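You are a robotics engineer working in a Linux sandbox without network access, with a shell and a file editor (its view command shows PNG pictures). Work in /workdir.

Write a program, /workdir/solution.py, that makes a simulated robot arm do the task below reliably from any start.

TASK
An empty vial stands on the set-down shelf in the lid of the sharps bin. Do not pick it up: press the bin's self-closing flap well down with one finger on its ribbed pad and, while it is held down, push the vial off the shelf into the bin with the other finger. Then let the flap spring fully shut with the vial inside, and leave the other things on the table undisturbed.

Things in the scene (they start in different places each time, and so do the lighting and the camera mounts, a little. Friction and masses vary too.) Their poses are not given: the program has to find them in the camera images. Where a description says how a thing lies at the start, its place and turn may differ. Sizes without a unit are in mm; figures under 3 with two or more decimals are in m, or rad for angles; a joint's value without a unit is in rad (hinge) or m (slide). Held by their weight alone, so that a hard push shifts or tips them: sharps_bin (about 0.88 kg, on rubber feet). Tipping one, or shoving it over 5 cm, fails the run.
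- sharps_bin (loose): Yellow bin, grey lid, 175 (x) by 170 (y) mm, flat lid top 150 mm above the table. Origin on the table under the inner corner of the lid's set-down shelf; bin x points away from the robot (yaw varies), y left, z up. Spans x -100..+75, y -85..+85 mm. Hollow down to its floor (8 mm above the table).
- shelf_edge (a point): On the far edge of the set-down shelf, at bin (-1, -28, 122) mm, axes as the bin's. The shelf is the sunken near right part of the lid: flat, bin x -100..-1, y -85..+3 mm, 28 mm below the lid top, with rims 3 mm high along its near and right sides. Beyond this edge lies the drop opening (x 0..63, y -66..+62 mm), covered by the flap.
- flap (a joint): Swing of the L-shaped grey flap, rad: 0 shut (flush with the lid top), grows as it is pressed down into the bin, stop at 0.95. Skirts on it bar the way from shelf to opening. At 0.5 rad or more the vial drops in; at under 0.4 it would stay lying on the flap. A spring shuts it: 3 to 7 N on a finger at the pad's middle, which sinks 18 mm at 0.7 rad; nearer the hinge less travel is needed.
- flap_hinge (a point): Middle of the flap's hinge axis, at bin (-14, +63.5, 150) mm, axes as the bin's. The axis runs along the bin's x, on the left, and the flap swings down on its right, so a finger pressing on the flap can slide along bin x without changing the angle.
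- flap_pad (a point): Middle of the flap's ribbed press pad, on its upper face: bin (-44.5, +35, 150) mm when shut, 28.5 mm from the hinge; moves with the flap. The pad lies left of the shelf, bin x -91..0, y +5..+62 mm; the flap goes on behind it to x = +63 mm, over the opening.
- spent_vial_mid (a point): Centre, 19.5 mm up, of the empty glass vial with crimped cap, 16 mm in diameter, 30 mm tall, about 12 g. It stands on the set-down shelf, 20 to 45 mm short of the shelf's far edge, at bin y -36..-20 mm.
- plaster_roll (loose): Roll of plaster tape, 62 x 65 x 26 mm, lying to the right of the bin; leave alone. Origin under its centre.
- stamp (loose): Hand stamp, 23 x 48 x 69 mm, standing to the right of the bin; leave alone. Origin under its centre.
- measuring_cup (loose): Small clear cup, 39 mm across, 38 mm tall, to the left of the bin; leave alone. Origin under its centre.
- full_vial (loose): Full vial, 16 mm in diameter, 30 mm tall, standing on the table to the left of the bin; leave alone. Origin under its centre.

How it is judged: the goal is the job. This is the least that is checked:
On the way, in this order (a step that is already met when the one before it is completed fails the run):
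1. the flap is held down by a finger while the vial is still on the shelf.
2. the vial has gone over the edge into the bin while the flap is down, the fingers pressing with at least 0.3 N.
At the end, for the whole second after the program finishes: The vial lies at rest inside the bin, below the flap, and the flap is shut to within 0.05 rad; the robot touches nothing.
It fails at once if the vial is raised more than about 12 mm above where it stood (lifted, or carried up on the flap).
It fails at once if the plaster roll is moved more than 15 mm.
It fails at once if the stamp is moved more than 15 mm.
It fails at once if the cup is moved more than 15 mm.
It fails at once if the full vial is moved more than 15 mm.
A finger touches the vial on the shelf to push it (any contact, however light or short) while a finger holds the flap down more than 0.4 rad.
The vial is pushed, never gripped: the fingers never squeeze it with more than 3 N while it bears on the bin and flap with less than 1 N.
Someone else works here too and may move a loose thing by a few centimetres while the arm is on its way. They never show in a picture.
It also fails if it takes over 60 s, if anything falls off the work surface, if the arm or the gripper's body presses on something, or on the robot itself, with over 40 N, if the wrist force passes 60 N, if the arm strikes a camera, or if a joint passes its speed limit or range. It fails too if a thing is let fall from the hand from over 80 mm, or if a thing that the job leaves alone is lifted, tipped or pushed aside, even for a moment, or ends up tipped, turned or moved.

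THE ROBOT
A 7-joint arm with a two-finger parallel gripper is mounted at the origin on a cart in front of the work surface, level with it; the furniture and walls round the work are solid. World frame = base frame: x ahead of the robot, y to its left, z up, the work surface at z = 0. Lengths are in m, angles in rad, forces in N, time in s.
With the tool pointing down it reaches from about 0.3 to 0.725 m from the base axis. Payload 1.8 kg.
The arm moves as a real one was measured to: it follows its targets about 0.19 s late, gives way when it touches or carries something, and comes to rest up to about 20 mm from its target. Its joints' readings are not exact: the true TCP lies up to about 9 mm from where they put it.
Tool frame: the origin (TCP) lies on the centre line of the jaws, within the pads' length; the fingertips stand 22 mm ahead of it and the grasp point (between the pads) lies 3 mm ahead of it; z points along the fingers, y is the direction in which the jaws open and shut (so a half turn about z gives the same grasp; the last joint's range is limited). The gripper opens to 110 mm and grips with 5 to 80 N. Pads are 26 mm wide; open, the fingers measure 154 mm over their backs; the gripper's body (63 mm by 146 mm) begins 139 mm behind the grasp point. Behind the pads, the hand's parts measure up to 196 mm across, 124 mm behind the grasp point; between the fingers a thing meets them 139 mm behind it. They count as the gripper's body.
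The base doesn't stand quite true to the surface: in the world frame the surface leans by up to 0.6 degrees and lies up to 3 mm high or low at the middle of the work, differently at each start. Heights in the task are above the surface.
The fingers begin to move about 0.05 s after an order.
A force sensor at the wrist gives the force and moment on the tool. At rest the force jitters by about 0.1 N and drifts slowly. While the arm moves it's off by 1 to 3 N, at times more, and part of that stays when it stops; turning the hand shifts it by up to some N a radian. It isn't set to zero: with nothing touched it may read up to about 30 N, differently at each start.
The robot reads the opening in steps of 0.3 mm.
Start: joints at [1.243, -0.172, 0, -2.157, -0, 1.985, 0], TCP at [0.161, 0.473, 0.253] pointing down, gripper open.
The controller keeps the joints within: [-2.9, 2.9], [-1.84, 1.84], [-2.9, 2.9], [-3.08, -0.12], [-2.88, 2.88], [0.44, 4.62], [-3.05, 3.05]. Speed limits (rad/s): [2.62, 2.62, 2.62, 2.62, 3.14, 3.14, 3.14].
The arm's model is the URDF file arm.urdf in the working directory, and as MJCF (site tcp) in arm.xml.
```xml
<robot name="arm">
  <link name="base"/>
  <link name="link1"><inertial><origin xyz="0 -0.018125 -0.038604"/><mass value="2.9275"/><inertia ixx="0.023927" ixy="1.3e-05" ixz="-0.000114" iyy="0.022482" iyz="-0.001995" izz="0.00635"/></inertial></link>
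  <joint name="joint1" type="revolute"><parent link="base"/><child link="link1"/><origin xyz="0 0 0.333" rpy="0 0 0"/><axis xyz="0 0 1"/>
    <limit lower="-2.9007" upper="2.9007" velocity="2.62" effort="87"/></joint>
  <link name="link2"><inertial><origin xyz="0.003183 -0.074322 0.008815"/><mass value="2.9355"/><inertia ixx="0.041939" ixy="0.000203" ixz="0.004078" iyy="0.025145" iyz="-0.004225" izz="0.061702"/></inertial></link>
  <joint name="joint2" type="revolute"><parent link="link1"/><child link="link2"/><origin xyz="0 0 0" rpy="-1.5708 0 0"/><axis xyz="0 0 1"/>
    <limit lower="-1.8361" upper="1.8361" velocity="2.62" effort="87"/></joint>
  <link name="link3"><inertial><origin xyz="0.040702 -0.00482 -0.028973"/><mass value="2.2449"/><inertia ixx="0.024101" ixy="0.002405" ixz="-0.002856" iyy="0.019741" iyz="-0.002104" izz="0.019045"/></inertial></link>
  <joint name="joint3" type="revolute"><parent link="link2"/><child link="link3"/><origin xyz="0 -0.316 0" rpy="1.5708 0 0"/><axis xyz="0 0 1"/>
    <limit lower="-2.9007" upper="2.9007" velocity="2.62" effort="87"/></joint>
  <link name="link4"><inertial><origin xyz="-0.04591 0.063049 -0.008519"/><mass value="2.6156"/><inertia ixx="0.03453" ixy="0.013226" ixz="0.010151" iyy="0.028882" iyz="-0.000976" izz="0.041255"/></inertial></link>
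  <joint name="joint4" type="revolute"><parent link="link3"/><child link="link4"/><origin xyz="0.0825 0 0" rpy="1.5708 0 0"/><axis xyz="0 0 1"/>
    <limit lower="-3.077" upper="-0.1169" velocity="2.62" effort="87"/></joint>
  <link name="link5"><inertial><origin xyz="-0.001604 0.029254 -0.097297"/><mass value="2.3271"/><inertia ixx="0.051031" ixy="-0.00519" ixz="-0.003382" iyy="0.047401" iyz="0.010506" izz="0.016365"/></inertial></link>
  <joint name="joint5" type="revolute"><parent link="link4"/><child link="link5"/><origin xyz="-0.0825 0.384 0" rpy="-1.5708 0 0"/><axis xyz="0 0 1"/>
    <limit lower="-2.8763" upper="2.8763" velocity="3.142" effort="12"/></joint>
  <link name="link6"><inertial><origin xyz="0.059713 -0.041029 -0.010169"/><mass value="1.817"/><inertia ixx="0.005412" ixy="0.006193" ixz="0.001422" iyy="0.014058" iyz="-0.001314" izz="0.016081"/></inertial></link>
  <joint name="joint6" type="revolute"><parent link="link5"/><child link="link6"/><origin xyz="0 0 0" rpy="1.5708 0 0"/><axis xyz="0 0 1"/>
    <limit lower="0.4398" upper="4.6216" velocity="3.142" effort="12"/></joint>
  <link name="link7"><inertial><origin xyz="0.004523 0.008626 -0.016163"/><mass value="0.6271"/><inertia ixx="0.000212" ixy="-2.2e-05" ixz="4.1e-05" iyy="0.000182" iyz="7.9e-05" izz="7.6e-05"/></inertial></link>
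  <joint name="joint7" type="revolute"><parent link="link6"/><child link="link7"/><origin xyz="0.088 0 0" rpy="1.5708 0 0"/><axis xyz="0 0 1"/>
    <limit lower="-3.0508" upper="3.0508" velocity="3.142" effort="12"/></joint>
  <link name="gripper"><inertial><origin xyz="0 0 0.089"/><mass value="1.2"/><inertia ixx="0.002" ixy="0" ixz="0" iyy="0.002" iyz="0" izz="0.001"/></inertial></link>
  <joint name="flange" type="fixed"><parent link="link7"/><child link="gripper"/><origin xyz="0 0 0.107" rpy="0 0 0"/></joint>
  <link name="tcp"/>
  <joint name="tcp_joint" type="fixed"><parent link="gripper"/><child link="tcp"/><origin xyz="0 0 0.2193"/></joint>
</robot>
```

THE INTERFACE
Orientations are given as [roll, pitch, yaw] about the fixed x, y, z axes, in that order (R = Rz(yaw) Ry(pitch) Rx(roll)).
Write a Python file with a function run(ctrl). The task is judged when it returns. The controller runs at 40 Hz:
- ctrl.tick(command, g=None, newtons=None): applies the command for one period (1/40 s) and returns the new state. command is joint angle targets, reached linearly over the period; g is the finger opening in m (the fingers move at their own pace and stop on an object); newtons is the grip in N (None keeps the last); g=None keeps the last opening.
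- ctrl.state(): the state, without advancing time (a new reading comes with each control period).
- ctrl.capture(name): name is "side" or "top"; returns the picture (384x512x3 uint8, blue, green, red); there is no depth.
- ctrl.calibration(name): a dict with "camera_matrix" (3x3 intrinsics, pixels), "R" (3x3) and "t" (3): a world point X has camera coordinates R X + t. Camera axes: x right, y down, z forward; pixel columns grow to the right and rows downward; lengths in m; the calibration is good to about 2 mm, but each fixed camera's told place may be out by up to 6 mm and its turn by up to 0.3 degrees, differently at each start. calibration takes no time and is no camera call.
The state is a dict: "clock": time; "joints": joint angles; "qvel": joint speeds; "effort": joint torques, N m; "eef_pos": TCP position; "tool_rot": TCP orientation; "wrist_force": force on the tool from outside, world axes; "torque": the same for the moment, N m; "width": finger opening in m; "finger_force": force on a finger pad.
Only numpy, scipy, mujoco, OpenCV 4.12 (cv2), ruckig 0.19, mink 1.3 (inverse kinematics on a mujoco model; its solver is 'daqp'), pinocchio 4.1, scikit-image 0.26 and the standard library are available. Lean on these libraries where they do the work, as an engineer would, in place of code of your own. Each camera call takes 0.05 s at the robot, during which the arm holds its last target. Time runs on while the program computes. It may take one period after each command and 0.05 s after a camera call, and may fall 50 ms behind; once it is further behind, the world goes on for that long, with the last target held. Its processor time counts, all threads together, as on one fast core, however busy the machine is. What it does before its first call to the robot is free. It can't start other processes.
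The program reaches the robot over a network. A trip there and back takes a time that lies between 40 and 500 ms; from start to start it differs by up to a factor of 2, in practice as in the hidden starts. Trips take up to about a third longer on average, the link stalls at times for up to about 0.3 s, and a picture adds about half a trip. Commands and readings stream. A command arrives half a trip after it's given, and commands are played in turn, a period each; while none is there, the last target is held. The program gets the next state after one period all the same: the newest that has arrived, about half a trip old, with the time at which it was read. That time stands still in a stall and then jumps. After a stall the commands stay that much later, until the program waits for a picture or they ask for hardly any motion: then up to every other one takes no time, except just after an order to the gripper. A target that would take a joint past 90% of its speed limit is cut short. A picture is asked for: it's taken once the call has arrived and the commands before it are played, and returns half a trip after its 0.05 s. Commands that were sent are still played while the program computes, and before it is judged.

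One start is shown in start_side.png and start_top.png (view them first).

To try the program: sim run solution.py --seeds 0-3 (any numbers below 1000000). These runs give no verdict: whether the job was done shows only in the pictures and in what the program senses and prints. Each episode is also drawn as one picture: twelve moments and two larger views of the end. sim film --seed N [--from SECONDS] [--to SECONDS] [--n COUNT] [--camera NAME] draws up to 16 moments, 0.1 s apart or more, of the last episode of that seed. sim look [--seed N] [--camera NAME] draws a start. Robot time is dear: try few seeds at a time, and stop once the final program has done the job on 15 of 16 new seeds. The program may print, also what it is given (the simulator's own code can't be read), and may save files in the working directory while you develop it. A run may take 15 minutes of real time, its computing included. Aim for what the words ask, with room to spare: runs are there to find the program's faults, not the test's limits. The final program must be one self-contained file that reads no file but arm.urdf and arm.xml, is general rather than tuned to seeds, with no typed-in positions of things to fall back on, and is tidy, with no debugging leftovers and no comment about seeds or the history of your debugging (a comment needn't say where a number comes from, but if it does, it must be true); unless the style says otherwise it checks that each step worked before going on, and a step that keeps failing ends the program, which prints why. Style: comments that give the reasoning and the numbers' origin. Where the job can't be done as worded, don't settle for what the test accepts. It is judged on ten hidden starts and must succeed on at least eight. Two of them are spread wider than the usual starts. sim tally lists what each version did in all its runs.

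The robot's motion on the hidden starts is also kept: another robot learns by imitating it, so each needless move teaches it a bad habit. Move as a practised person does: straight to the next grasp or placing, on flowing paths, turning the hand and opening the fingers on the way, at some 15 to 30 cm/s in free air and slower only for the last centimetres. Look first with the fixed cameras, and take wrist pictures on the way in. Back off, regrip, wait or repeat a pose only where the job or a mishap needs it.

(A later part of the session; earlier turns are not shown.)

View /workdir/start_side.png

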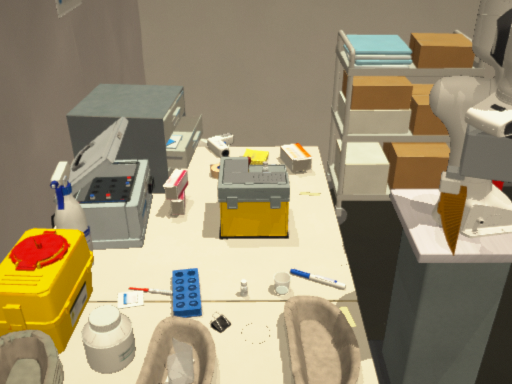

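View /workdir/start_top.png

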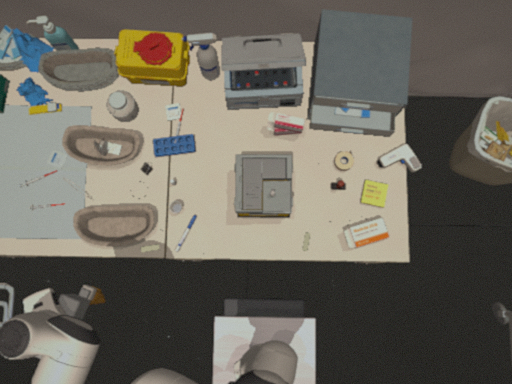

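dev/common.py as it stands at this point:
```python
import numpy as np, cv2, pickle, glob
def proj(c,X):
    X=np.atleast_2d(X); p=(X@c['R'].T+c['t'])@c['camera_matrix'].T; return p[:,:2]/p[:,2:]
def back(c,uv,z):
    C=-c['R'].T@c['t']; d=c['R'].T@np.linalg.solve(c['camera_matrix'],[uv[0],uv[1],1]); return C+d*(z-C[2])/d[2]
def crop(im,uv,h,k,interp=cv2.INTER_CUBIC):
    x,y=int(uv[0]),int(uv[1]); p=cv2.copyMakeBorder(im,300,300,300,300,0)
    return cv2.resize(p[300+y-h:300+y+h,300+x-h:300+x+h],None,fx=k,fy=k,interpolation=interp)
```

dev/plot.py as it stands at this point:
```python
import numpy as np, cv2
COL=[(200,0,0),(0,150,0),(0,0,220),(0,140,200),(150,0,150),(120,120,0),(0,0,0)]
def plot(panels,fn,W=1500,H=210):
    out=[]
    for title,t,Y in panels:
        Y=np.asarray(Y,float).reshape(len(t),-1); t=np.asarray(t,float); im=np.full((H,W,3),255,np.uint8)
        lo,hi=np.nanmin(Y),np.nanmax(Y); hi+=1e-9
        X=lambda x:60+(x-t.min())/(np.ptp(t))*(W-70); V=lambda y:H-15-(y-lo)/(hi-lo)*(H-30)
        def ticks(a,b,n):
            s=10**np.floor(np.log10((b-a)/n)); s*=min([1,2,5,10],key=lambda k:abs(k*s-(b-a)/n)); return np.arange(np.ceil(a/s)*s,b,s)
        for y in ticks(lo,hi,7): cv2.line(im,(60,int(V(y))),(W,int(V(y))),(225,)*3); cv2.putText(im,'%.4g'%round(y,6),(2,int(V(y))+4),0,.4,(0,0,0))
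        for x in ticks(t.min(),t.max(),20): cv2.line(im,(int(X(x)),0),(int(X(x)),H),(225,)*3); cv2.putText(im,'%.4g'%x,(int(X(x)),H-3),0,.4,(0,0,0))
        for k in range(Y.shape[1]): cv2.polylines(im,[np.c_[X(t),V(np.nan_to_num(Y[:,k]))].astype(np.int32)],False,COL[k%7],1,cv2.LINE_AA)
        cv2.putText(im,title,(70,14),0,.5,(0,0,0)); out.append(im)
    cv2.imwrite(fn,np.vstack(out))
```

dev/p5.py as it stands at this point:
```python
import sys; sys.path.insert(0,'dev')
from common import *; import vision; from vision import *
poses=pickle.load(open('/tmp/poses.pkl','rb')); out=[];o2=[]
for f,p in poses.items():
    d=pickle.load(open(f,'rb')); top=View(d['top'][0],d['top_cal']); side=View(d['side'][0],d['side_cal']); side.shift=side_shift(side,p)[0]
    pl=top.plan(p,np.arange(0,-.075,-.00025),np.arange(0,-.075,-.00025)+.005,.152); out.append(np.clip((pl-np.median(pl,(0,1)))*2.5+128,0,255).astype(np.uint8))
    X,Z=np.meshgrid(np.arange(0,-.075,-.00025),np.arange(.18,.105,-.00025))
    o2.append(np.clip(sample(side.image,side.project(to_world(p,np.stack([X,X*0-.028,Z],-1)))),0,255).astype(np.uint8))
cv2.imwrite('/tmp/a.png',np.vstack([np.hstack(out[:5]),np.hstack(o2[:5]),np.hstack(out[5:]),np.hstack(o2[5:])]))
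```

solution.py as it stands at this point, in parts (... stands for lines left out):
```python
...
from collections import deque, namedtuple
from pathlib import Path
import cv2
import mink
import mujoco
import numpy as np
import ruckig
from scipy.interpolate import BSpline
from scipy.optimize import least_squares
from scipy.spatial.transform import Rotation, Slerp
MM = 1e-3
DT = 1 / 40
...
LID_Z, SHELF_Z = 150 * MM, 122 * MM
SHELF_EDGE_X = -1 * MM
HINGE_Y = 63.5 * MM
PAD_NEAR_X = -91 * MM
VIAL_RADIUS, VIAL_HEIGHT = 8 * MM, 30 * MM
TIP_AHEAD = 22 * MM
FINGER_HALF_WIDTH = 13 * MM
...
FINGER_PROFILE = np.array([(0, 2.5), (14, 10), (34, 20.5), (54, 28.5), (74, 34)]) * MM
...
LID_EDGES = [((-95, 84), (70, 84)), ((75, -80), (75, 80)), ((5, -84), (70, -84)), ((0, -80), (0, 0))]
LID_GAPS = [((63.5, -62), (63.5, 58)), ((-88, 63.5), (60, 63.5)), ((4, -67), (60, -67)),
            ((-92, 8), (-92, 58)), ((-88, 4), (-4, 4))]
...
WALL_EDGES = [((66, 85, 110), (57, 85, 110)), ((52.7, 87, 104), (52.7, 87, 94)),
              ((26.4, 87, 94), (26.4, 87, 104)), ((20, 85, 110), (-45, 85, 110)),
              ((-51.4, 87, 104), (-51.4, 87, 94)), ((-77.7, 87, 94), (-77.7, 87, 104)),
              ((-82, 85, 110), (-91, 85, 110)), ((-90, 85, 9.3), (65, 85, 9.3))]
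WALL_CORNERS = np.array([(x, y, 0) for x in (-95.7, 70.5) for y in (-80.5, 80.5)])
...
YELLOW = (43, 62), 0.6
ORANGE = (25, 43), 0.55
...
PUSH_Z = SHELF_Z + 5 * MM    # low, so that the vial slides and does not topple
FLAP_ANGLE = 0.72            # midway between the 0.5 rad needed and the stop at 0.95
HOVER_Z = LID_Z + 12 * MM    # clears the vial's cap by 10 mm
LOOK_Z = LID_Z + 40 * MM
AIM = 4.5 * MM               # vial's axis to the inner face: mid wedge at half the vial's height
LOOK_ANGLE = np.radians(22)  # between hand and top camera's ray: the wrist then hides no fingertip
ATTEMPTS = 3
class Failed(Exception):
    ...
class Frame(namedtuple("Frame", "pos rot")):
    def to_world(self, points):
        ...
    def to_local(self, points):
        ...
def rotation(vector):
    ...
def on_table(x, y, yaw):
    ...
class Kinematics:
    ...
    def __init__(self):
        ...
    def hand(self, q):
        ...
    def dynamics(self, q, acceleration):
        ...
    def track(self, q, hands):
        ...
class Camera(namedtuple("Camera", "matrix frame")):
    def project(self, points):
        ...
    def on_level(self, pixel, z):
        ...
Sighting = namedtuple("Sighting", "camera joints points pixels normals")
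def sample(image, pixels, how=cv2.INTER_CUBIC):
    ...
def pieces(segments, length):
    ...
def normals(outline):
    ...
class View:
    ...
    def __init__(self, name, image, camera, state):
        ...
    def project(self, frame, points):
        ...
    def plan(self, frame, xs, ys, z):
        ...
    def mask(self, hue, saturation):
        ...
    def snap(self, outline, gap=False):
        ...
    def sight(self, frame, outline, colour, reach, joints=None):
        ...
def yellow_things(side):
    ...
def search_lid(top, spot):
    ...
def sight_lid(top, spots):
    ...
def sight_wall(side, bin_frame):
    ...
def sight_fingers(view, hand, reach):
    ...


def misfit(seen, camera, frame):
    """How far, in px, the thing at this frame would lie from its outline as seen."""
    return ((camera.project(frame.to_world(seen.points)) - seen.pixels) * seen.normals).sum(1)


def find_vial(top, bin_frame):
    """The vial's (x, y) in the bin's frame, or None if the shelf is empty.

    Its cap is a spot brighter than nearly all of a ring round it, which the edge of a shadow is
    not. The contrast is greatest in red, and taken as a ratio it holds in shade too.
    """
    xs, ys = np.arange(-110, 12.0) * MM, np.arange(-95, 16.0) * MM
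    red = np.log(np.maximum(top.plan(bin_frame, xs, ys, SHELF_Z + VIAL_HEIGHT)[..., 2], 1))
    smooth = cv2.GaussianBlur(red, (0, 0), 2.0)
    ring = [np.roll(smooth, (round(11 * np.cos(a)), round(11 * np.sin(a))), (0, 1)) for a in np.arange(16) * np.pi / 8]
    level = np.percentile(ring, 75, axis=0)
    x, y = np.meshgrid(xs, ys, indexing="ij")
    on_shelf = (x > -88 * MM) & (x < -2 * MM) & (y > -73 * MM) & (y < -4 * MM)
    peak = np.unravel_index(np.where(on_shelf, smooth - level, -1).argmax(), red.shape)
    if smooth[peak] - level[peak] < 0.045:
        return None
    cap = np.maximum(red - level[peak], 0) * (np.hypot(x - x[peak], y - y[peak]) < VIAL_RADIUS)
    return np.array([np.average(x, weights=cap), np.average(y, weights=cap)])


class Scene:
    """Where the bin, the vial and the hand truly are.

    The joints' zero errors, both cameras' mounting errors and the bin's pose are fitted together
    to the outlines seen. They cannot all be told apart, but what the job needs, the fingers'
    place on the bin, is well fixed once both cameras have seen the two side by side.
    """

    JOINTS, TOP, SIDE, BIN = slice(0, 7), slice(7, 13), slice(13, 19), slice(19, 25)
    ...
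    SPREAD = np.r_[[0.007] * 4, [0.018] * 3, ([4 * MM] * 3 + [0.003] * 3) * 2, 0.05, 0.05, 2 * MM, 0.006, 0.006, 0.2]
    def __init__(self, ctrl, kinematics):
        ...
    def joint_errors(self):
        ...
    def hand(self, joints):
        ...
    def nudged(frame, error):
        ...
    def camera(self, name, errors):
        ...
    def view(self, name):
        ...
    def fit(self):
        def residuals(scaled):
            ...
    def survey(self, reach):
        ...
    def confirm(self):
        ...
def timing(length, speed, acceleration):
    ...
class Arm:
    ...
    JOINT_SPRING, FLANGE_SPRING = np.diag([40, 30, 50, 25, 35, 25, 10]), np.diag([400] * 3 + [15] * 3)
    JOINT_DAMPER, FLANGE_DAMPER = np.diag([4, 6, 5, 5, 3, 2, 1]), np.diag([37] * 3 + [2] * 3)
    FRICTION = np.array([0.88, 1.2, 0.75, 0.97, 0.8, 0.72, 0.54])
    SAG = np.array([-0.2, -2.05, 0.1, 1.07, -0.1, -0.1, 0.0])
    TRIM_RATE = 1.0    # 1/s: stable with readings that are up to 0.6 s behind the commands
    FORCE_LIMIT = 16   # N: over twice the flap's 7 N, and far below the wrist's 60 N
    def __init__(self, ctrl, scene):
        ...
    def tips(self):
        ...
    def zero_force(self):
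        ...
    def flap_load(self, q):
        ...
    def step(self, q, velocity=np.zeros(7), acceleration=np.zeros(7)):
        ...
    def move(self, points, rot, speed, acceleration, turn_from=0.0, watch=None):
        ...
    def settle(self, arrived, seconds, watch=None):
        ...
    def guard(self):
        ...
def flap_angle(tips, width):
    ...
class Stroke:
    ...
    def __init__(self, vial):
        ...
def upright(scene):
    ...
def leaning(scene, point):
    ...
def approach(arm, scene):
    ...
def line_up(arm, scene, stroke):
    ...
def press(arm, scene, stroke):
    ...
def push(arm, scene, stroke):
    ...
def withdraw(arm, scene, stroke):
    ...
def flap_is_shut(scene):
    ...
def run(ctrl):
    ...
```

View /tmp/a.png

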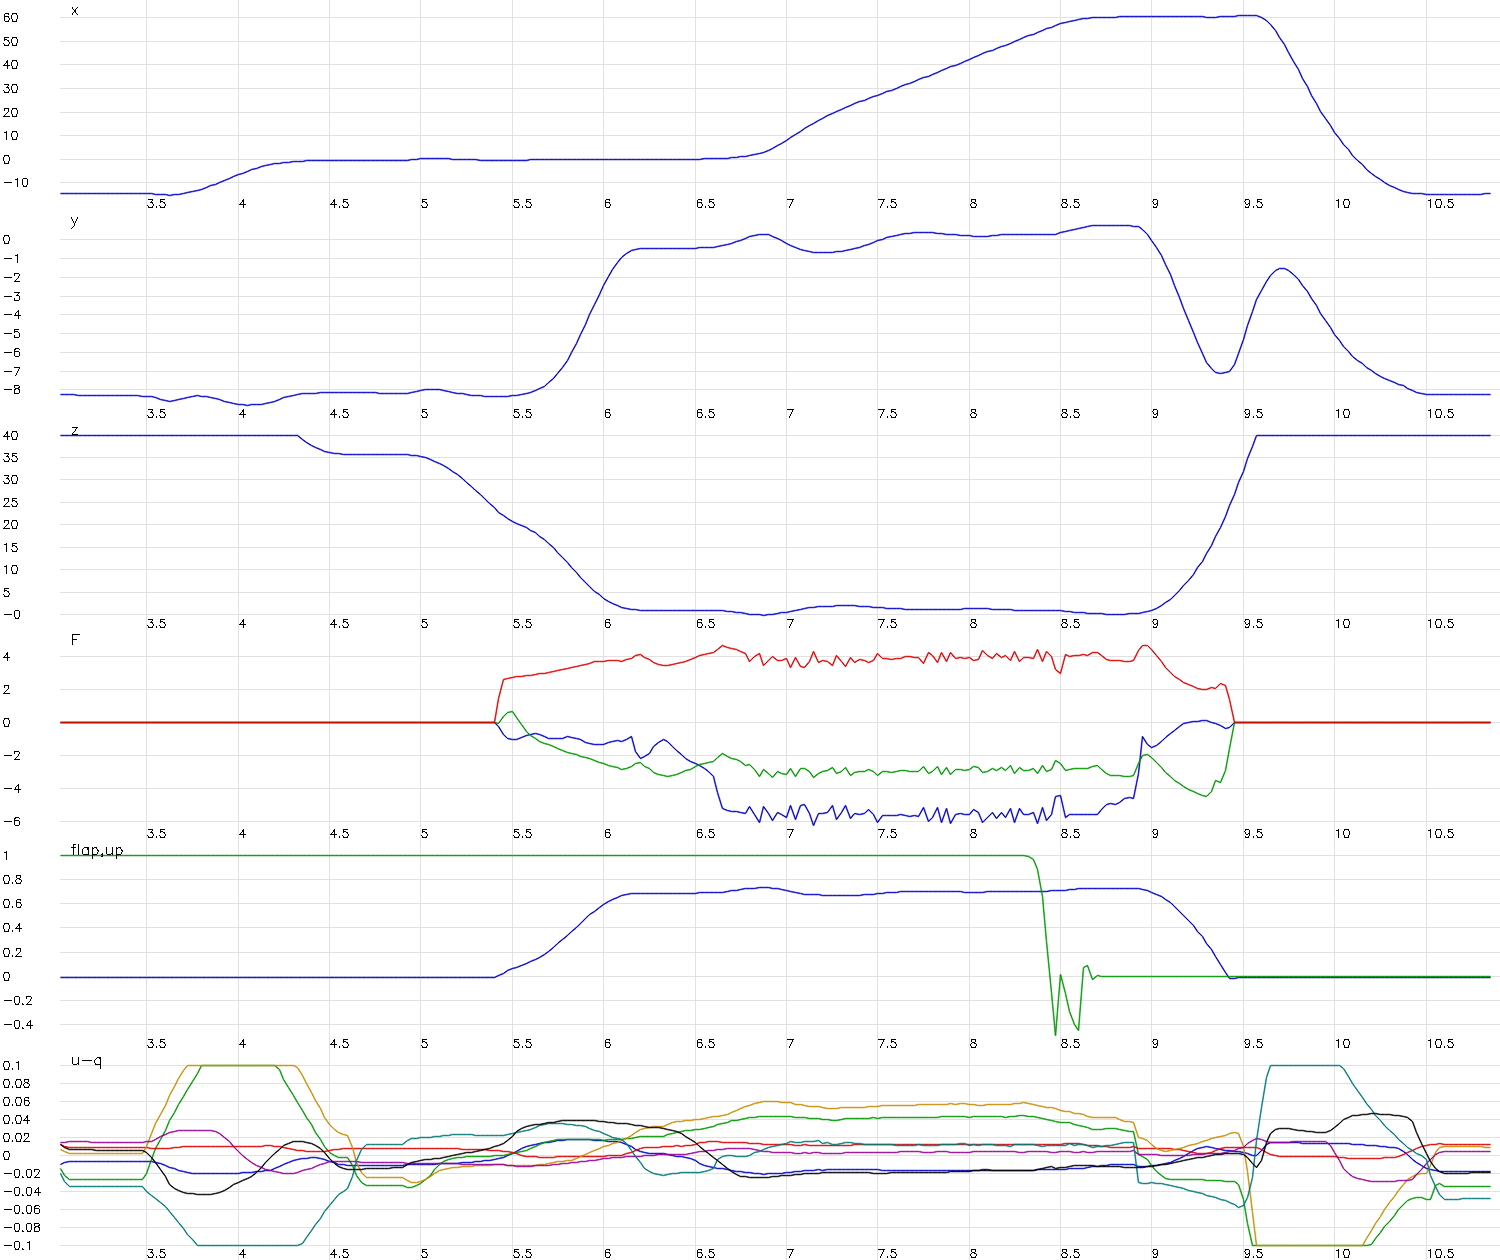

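```bash
cd /workdir; cat > dev/t1.py <<'E'
import sys; sys.path[:0]=['/workdir','/workdir/dev']
from common import *; import solution as S, time
np.set_printoptions(precision=1,suppress=True,linewidth=250)
class C:
    def __init__(s,d): s.d=d
    def capture(s,n): return s.d[n][0]
    def calibration(s,n): return s.d[n+'_cal']
    def state(s): return s.d['s']
for f in sorted(glob.glob('data/g*.pkl')):
    sc=S.Scene(C(pickle.load(open(f,'rb'))),S.Kinematics()); t=time.process_time(); v,ok=sc.survey(14); t=time.process_time()-t
    print('%.2f'%t,v*1e3,ok,sc.bin.pos*1e3,sc.joint_errors*1e3,[(len(s.points),np.percentile(abs(S.misfit(s,sc.camera(s.camera,sc.errors),sc.bin if s.joints is None else sc.hand(s.joints))),80).round(2).item()) for s in sc.of_bin+sc.of_hand])
E
python dev/t1.py
cat > dev/wrap_tail.py <<'E'

_run=run
def run(ctrl):
    import pickle, os, time
    L=dict(ticks=[],pics=[],fits=[],marks=[],cal={n:ctrl.calibration(n) for n in('top','side')})
    class W:
        def tick(s,u,g=None,n=None):
            st=ctrl.tick(u,g,n); L['ticks'].append((np.array(u),st,L['arm'].planned[-1])); return st
        def capture(s,n):
            im=ctrl.capture(n); L['pics'].append((n,im,ctrl.state(),len(L['ticks']))); return im
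        state=staticmethod(ctrl.state); calibration=staticmethod(ctrl.calibration)
    f0=Scene.fit
    def fit(s): f0(s); L['fits'].append(dict(k=len(L['ticks']),errors=s.errors.copy(),bin=tuple(s.bin),vial=s.vial))
    Scene.fit=fit
    a0=Arm.__init__
    def init(s,*a): a0(s,*a); L['arm']=s
    Arm.__init__=init
    G=globals()
    for name in('line_up','press','push','withdraw'):
        def mk(f,name):
            def g(arm,scene,stroke,*a):
                L['marks'].append((name,len(L['ticks']),dict(vars(stroke)),scene.vial,arm.force_zero,len(L['fits'])-1)); return f(arm,scene,stroke,*a)
            return g
        G[name]=mk(G[name],name)
    try: _run(W())
    finally:
        L.pop('arm'); fn='/workdir/runs/%d_%d.pkl'%(time.time()%1e6,os.getpid()); pickle.dump(L,open(fn,'wb')); print(fn)
E
cat > dev/go.sh <<'E'
cd /workdir; mkdir -p runs; cat solution.py dev/wrap_tail.py > logged.py; sim run logged.py --seeds $1 $2
E
bash dev/go.sh 0
```

```text
0.83 [-35.2 -29.8] True [591.3  39.6  -0.3] [ 1.5 -0.4  1.3 -0.5 10.7 -3.4  2.8] [(36, 0.28), (27, 0.11), (24, 0.42), (27, 0.21)]
0.86 [-41.5 -30.8] True [476.6   2.5   1. ] [ 1.8 -1.5  1.8 -0.9  6.4 -8.6  5.3] [(37, 0.52), (17, 0.2), (28, 0.44), (26, 0.27)]
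0.45 [-22.3 -20.3] True [627.8  21.3  -0.2] [ 0.1  0.2 -0.3 -0.2 10.  -2.9 -3.6] [(37, 0.51), (27, 0.12), (27, 0.34), (26, 0.19)]
0.56 [-29.1 -23.6] True [559.7  29.1  -0.3] [-1.3  1.4 -1.4 -0.2  3.1  3.8  1.6] [(37, 0.42), (27, 0.1), (27, 0.42), (26, 0.3)]
0.87 [-41.2 -29.5] True [589.4  -2.9  -0.5] [ 1.6 -2.6  1.5  1.4  4.3 -4.  -2.9] [(37, 0.24), (23, 0.18), (27, 0.57), (26, 0.22)]
0.77 [-28.  -27.8] True [615.4 127.   -0.7] [-0.3 -1.  -0.5 -0.3 11.9 -6.1  4. ] [(36, 0.45), (27, 0.24), (23, 0.38), (26, 0.22)]
0.69 [-19.3 -25.8] True [571.4   9.    1. ] [ 3.4  3.   3.4 -3.2  4.  -8.7 -0.7] [(35, 0.57), (23, 0.18), (28, 0.22), (27, 0.2)]
0.59 [-35.3 -20.7] True [596.   83.8   1.2] [ 0.8  1.1  0.7 -2.3  7.3  0.4  3.9] [(36, 0.49), (26, 0.14), (26, 0.48), (26, 0.17)]
0.51 [-22.1 -30.8] True [540.9 124.2   0.6] [  1.4  -2.7   1.2  -0.4   7.2 -14.9   0.2] [(37, 0.52), (23, 0.19), (26, 0.31), (25, 0.24)]
0.52 [-25.9 -22.1] True [515.8 -48.7  -0.9] [-1.1 -0.8 -1.5  2.1  6.5 -1.4 -6.7] [(32, 0.21), (24, 0.26), (26, 0.63), (27, 0.19)]
seed 0: ran (28.89 s, 1.68 s of it while the program computed)
  peaks (forces smoothed over 0.04 s; joint_speed as a share of its limit): {'wrist_N': 19.84, 'joint_speed': 0.58}
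  printed:
    Attempt failed: the vial is still on the shelf.
    Attempt failed: a finger met something hard.
    Attempt failed: the vial is still on the shelf.
    Stopped: 3 attempts failed.
    /workdir/runs/219108_1796.pkl
seed 0 drawn, picture: /workdir/pics/film_12_0.png
1 run
```

View /workdir/pics/film_12_0.png

```bash
cd /workdir; cat > dev/show.py <<'E'
import sys; sys.path[:0]=['/workdir','/workdir/dev']
from common import *; import solution as S; from plot import plot
np.set_printoptions(precision=1,suppress=True,linewidth=250)
fn=sys.argv[1] if len(sys.argv)>1 else sorted(glob.glob('runs/*.pkl'))[-1]
L=pickle.load(open(fn,'rb')); K=S.Kinematics()
for f in L['fits']: print(f['k'],f['errors'][:7]*1e3,f['bin'][0]*1e3,np.arctan2(f['bin'][1][1,0],f['bin'][1][0,0])*1e3,None if f['vial'] is None else f['vial']*1e3)
mk=[m for m in L['marks'] if m[0]=='push'] or [m for m in L['marks'] if m[0]=='press']; m=mk[0]; f=L['fits'][m[5]]; B=S.Frame(*f['bin']); dq=f['errors'][:7]
print([(m[0],m[1]) for m in L['marks']]); print(m[2]['start']*1e3,m[2]['width'])
k0=L['marks'][0][1]; T=L['ticks'][k0:k0+int(sys.argv[2]) if len(sys.argv)>2 else None]; t=np.arange(len(T))+k0
P=np.array([B.to_local(K.hand(s['joints']+dq).pos) for u,s,r in T])*1e3; Rf=np.array([B.to_local(K.hand(r+dq).pos) for u,s,r in T])*1e3; F=np.array([(s['wrist_force']-m[4])@B.rot for u,s,r in T]); y0=m[2]['start'][1]*1e3
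plot([('x',t,np.c_[P[:,0],Rf[:,0]]),('y',t,np.clip(np.c_[P[:,1],Rf[:,1]]-y0,-12,8)),('z',t,np.clip(np.c_[P[:,2],Rf[:,2]],115,165)),('F',t,F),('w, ff',t,[[(s['width']-m[2]['width'])*1e3,s['finger_force']] for u,s,r in T]),('clock',t,np.array([s['clock'] for u,s,r in T])-t*.025)],'/tmp/a.png')
ims=[crop(im,proj(L['cal'][n],B.to_world([-.04,0,.15]))[0],48,4) for n,im,s,k in L['pics']][:12]
while len(ims)%4: ims.append(ims[0]*0)
cv2.imwrite('/tmp/b.png',np.vstack([np.hstack(ims[i:i+4]) for i in range(0,len(ims),4)]))
E
python dev/show.py
```

View /tmp/a.png

View /tmp/b.png

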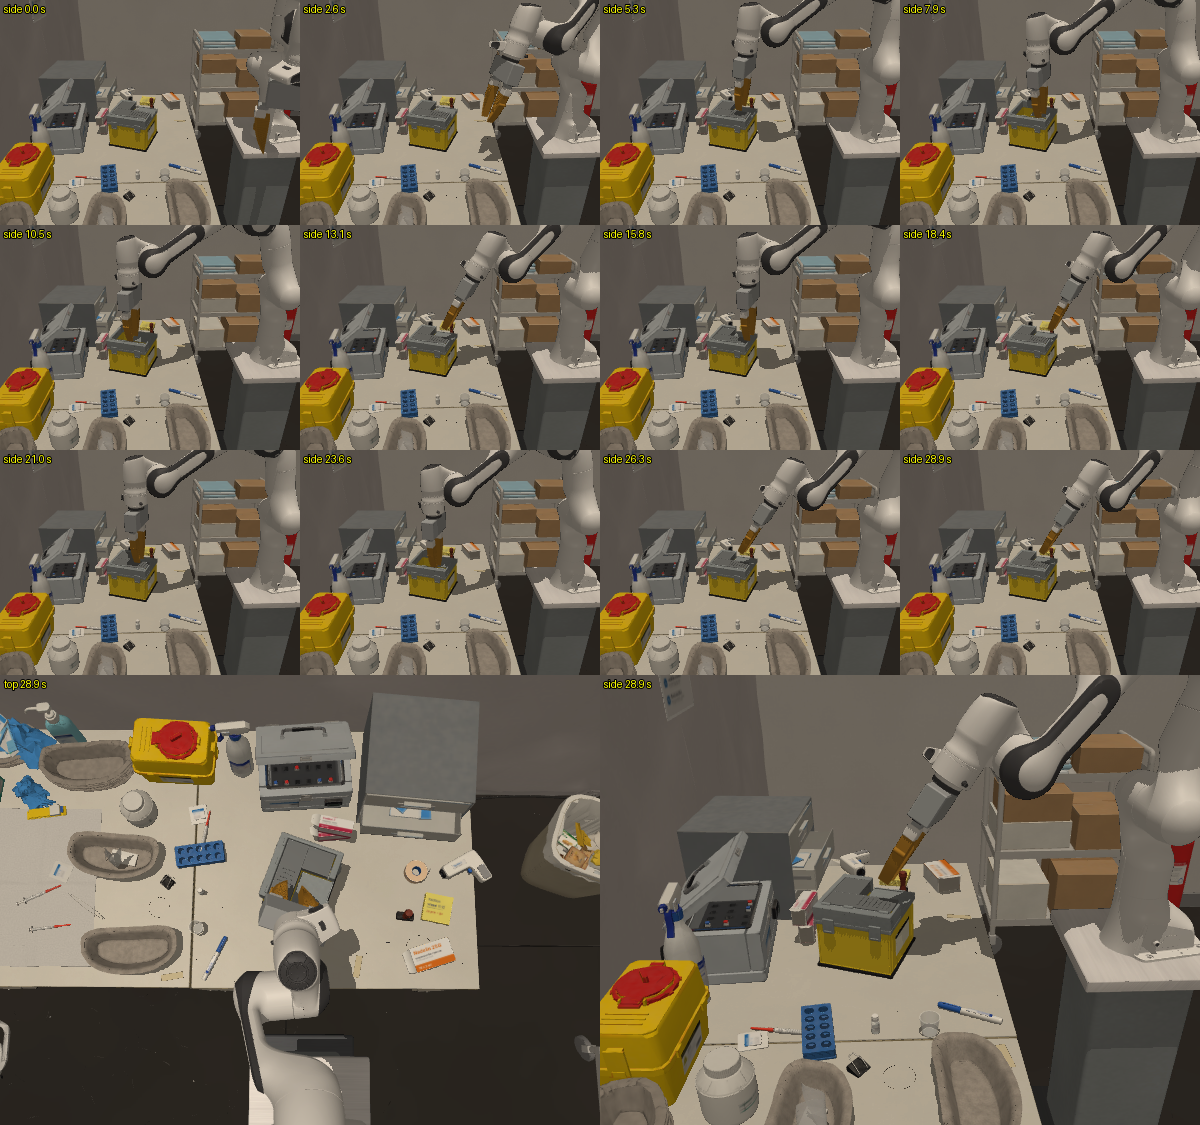

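```text
0 [ 0.2  0.1 -0.  -0.3  8.8 -2.4 -3. ] [627.9  21.4  -0.2] -339.1977280854353 None
104 [-2.3  4.6 -2.   1.3 12.7 -9.2 14. ] [628.9  18.6   1.2] -339.2336430902842 [-22.3 -20.3]
155 [-1.1  6.  -0.2 -4.1 11.5  2.1 17.1] [628.2  20.    1.6] -340.9444959733099 [-22.3 -20.4]
393 [-0.3  5.7 -1.7 -4.3 12.6  0.9 16.3] [627.9  19.7   1.5] -338.1977085390826 [-22.3 -20.4]
444 [-0.7  4.6 -1.5 -4.9 14.2  0.3 14.3] [627.5  19.3   1.5] -339.6115244295104 [-82.4 -21.3]
563 [ 0.   3.1 -2.7 -5.4 15.5 -0.5 14.1] [627.3  19.2   1.9] -338.32688368509014 [-82.4 -21.3]
653 [-0.2  3.5 -2.3 -6.5 16.2  1.  13.6] [627.1  19.    1.5] -339.918824971883 [-13.6  -7.6]
884 [ 0.2  3.4 -3.  -6.5 17.2 -0.1 11.9] [626.8  18.9   1.4] -337.13987012859343 [-13.6  -7.6]
[('line_up', 104), ('press', 155), ('push', 244), ('withdraw', 322), ('line_up', 393), ('press', 444), ('withdraw', 493), ('line_up', 563), ('press', 653), ('push', 745), ('withdraw', 812)]
[-53.3   9.4 127. ] 0.050719756584252734
```

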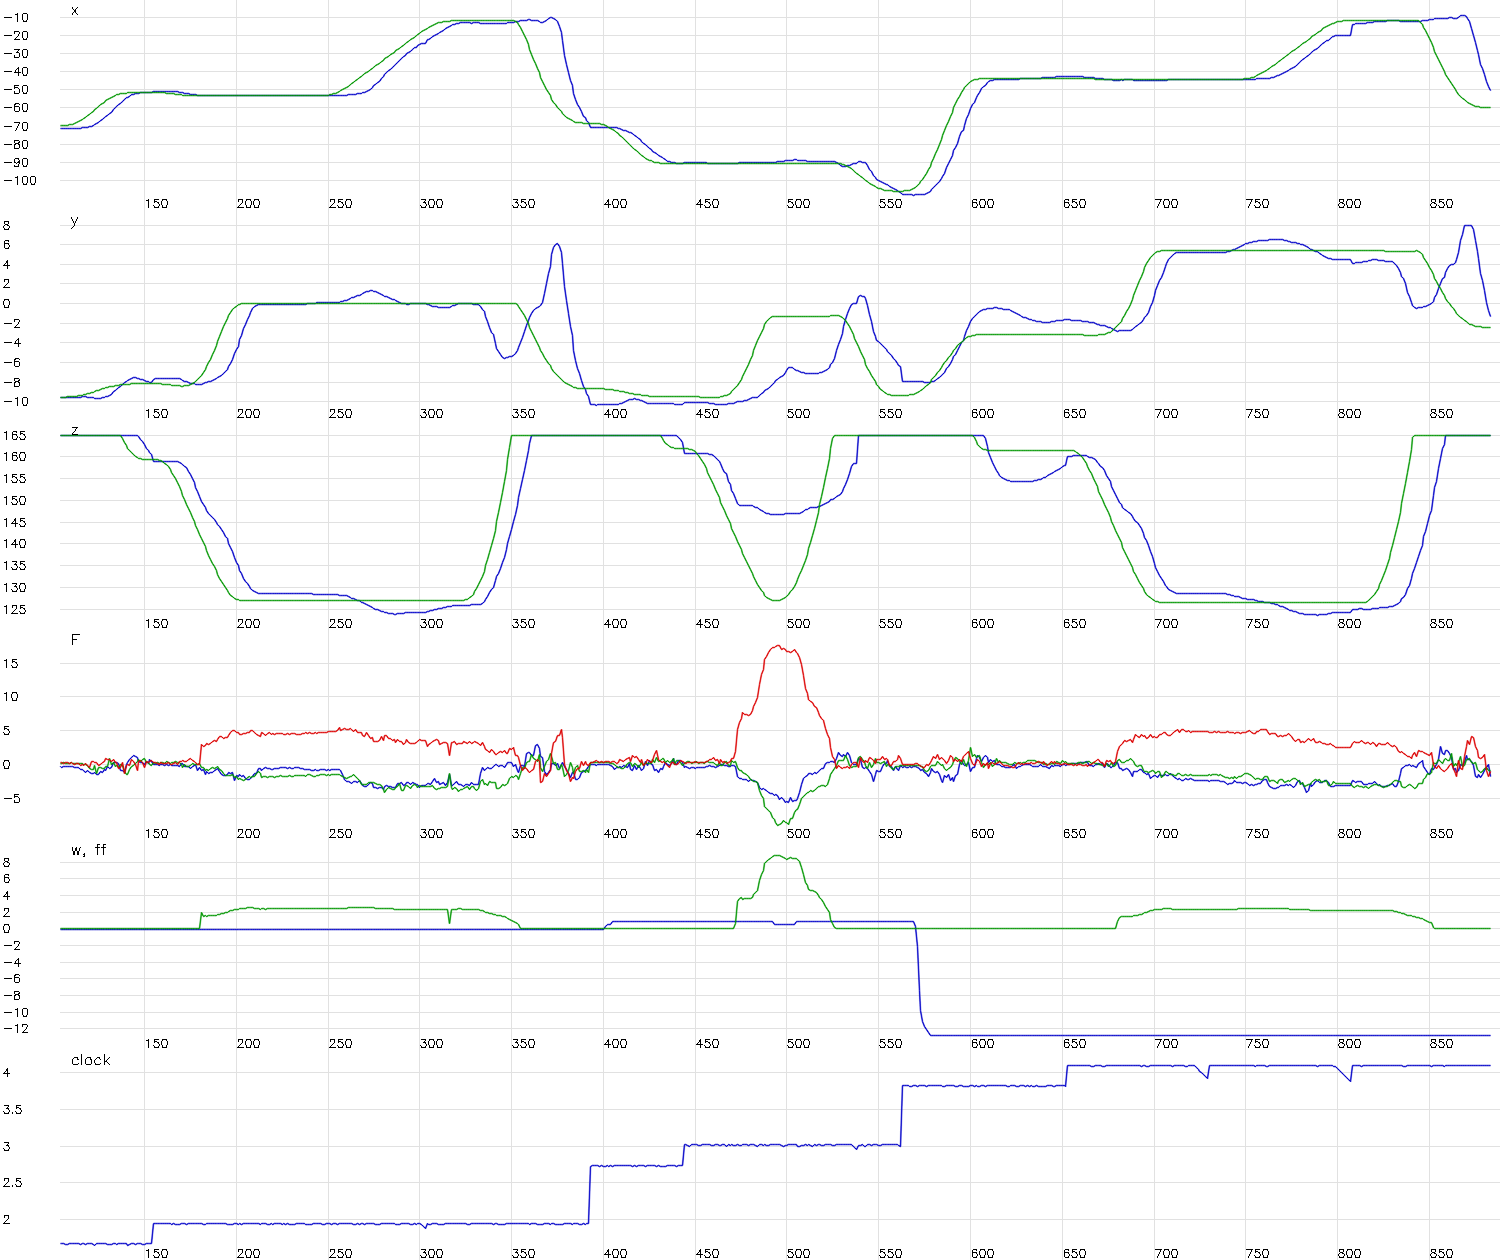

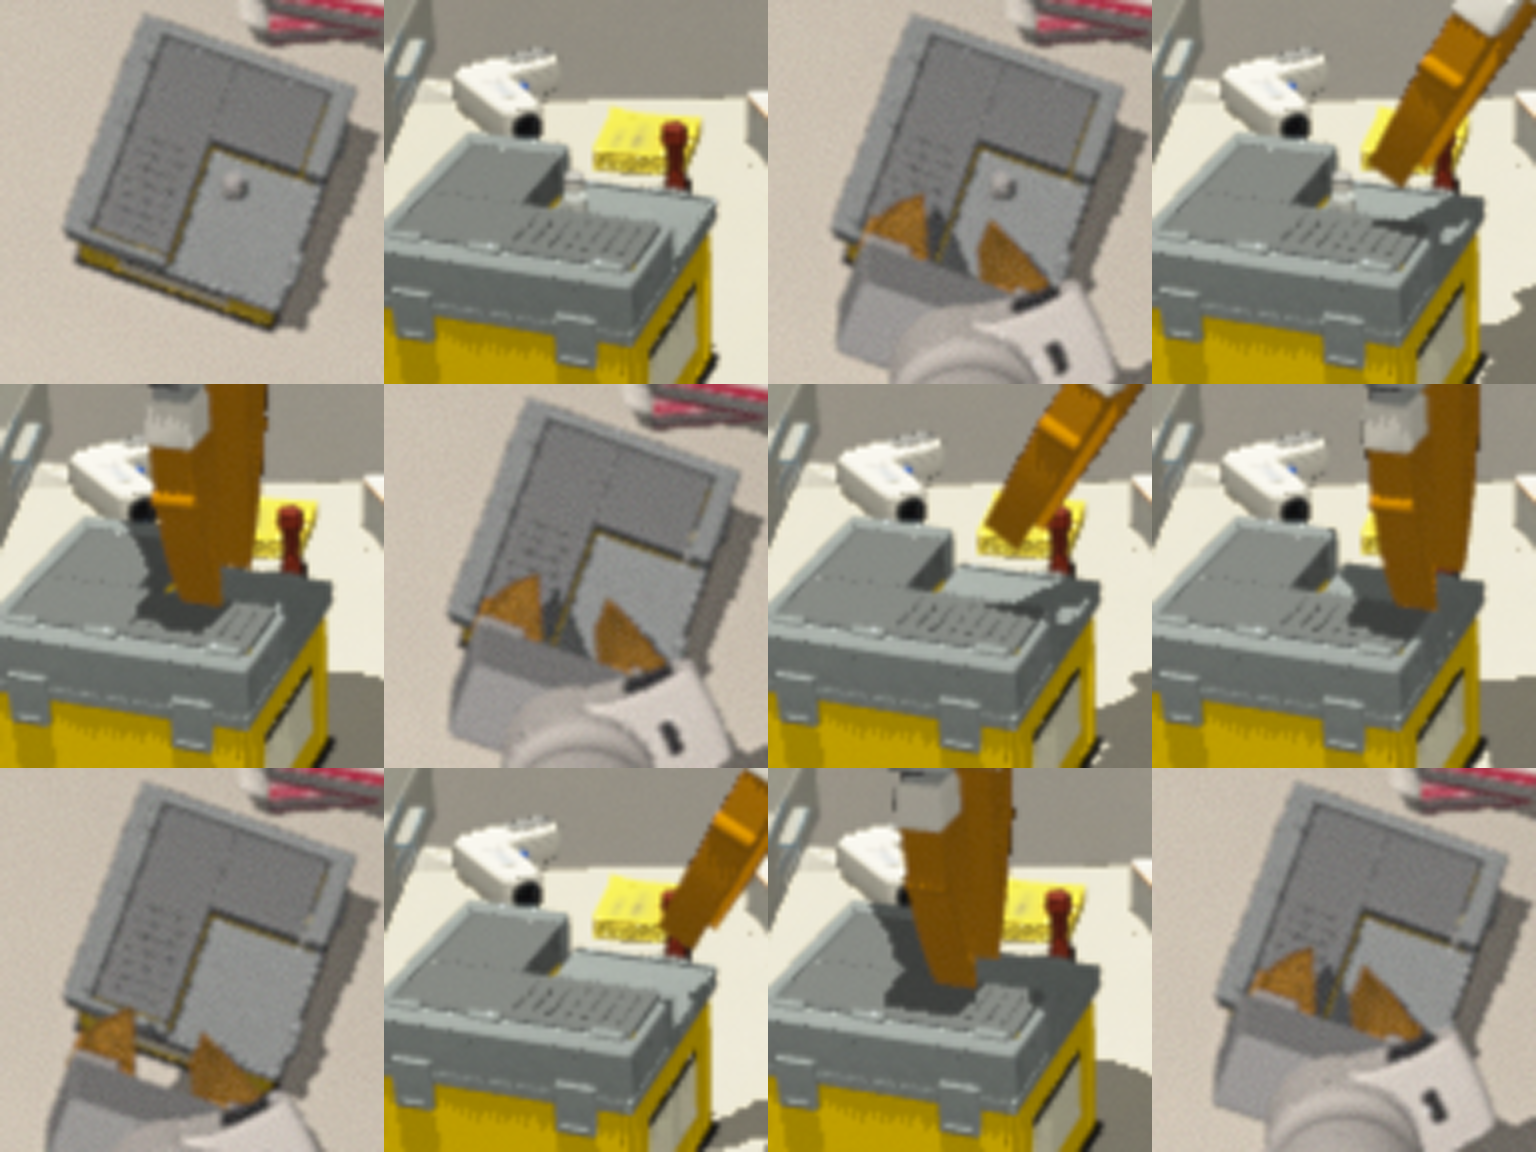

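```bash
cd /workdir; python - <<'E'
s=open('solution.py').read()
a=s.index('def find_vial'); b=s.index('class Scene')
s=s[:a]+'''def find_vial(top, bin_frame):
    """The brightest spot on the shelf: its (x, y) in the bin's frame, and its contrast.

    The vial's cap is brighter than nearly all of a ring round it, which the edge of a shadow is
    not. The contrast is greatest in red, and taken as a ratio it holds in shade too.
    """
    xs, ys = np.arange(-110, 12.0) * MM, np.arange(-95, 16.0) * MM
    x, y = np.meshgrid(xs, ys, indexing="ij")
    pixels = top.project(bin_frame, np.dstack([x, y, np.full(x.shape, SHELF_Z + VIAL_HEIGHT)]))
    red = np.log(np.maximum(sample(top.image, pixels)[..., 2], 1))
    smooth = cv2.GaussianBlur(red, (0, 0), 2.0)
    ring = [np.roll(smooth, (round(11 * np.cos(a)), round(11 * np.sin(a))), (0, 1)) for a in np.arange(16) * np.pi / 8]
    level = np.sort(ring, axis=0)[-3]
    # Keep a ring's width from the fingers, and a vial's radius from the shelf's borders.
    fingers = cv2.dilate(cv2.morphologyEx(top.mask(*ORANGE), cv2.MORPH_OPEN, np.ones((3, 3))), np.ones((7, 7)))
    free = (x > -75 * MM) & (x < -VIAL_RADIUS) & (y > -73 * MM) & (y < -VIAL_RADIUS)
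    contrast = np.where(free & (sample(fingers, pixels, cv2.INTER_NEAREST) == 0), smooth - level, -1)
    peak = np.unravel_index(contrast.argmax(), red.shape)
    cap = np.maximum(red - level[peak], 1e-6) * (np.hypot(x - x[peak], y - y[peak]) < VIAL_RADIUS)
    return np.array([np.average(x, weights=cap), np.average(y, weights=cap)]), contrast[peak]


'''+s[b:]
open('solution.py','w').write(s)
E
cat > dev/t2.py <<'E'
import sys; sys.path[:0]=['/workdir','/workdir/dev']
from common import *; import solution as S, time
np.set_printoptions(precision=1,suppress=True,linewidth=250)
def cam(c): return S.Camera(c['camera_matrix'],S.Frame(-c['R'].T@c['t'],c['R'].T))
for f,p in pickle.load(open('/tmp/poses.pkl','rb')).items():
    d=pickle.load(open(f,'rb')); v,c=S.find_vial(S.View('top',d['top'][0],cam(d['top_cal']),None),S.on_table(*p)); print(v*1e3,round(c,3))
for f in sorted(glob.glob('runs/*.pkl')):
    L=pickle.load(open(f,'rb')); o=[]
    for n,im,s,k in L['pics']:
        if n=='top':
            ft=[x for x in L['fits'] if x['k']==k][0]; top=S.View('top',im,cam(L['cal']['top']),s); p,_=S.sight_lid(top,[ft['bin'][0][:2]]); v,c=S.find_vial(top,S.on_table(*p)); o.append('%s %.3f'%(v*1e3,c))
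    print(f,*o)
E
python dev/t2.py; cat > /tmp/prof.py <<'E'
import cProfile,pstats,runpy
cProfile.run("runpy.run_path('dev/t1.py')",'/tmp/p'); pstats.Stats('/tmp/p').sort_stats('cumtime').print_stats('solution',14)
E
python /tmp/prof.py | tail -22
python - <<'E'
import sys; sys.path[:0]=['/workdir','/workdir/dev']
from common import *; import solution as S
L=pickle.load(open(sorted(glob.glob('runs/*.pkl'))[-1],'rb')); K=S.Kinematics()
for m in L['marks']:
    if m[0]!='press': continue
    f=L['fits'][m[5]]; B=S.Frame(*f['bin']); dq=f['errors'][:7]
    T=L['ticks'][m[1]:]; i=[s['finger_force']>.1 for u,s,r in T].index(True)
    print([(round(B.to_local(K.hand(s['joints']+dq).pos)[2]*1e3,1),round(s['finger_force'],2)) for u,s,r in T[i-2:i+3]])
E
```

```text
[-35.1 -29.7] 0.322
[-41.4 -30.6] 0.135
[-22.3 -20.7] 0.15
[-29.1 -23.6] 0.234
[-41.2 -29.5] 0.298
[-27.9 -27.2] 0.16
[-19.1 -25.8] 0.177
[-35.2 -20.3] 0.217
[-21.9 -30.7] 0.272
[-25.7 -22.3] 0.211
runs/219108_1796.pkl [-22.3 -20.5] 0.150 [-22.8 -20.3] 0.145 [-12.2 -66.6] 0.027 [-11.8 -66.6] 0.025 [-12.7 -67.5] 0.039
[(np.float64(152.0), 0.0), (np.float64(150.8), 0.0), (np.float64(149.7), 1.9), (np.float64(149.2), 1.45), (np.float64(148.4), 1.54)]
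[(np.float64(152.6), 0.0), (np.float64(151.9), 0.0), (np.float64(150.7), 0.6), (np.float64(149.6), 3.23), (np.float64(149.3), 3.68)]
[(np.float64(152.7), 0.0), (np.float64(151.7), 0.0), (np.float64(150.8), 0.85), (np.float64(150.0), 1.37), (np.float64(149.3), 1.43)]
Traceback (most recent call last):
  File "/tmp/prof.py", line 2, in <module>
    cProfile.run("runpy.run_path('dev/t1.py')",'/tmp/p'); pstats.Stats('/tmp/p').sort_stats('cumtime').print_stats('solution',14)
    ~~~~~~~~~~~~^^^^^^^^^^^^^^^^^^^^^^^^^^^^^^^^^^^^^^^^
  File "<string>", line 1, in <module>
  File "dev/t1.py", line 11, in <module>
    print('%.2f'%t,v*1e3,ok,sc.bin.pos*1e3,sc.joint_errors*1e3,[(len(s.points),np.percentile(abs(S.misfit(s,sc.camera(s.camera,sc.errors),sc.bin if s.joints is None else sc.hand(s.joints))),80).round(2).item()) for s in sc.of_bin+sc.of_hand])
                   ~^~~~
TypeError: can't multiply sequence by non-int of type 'float'
```

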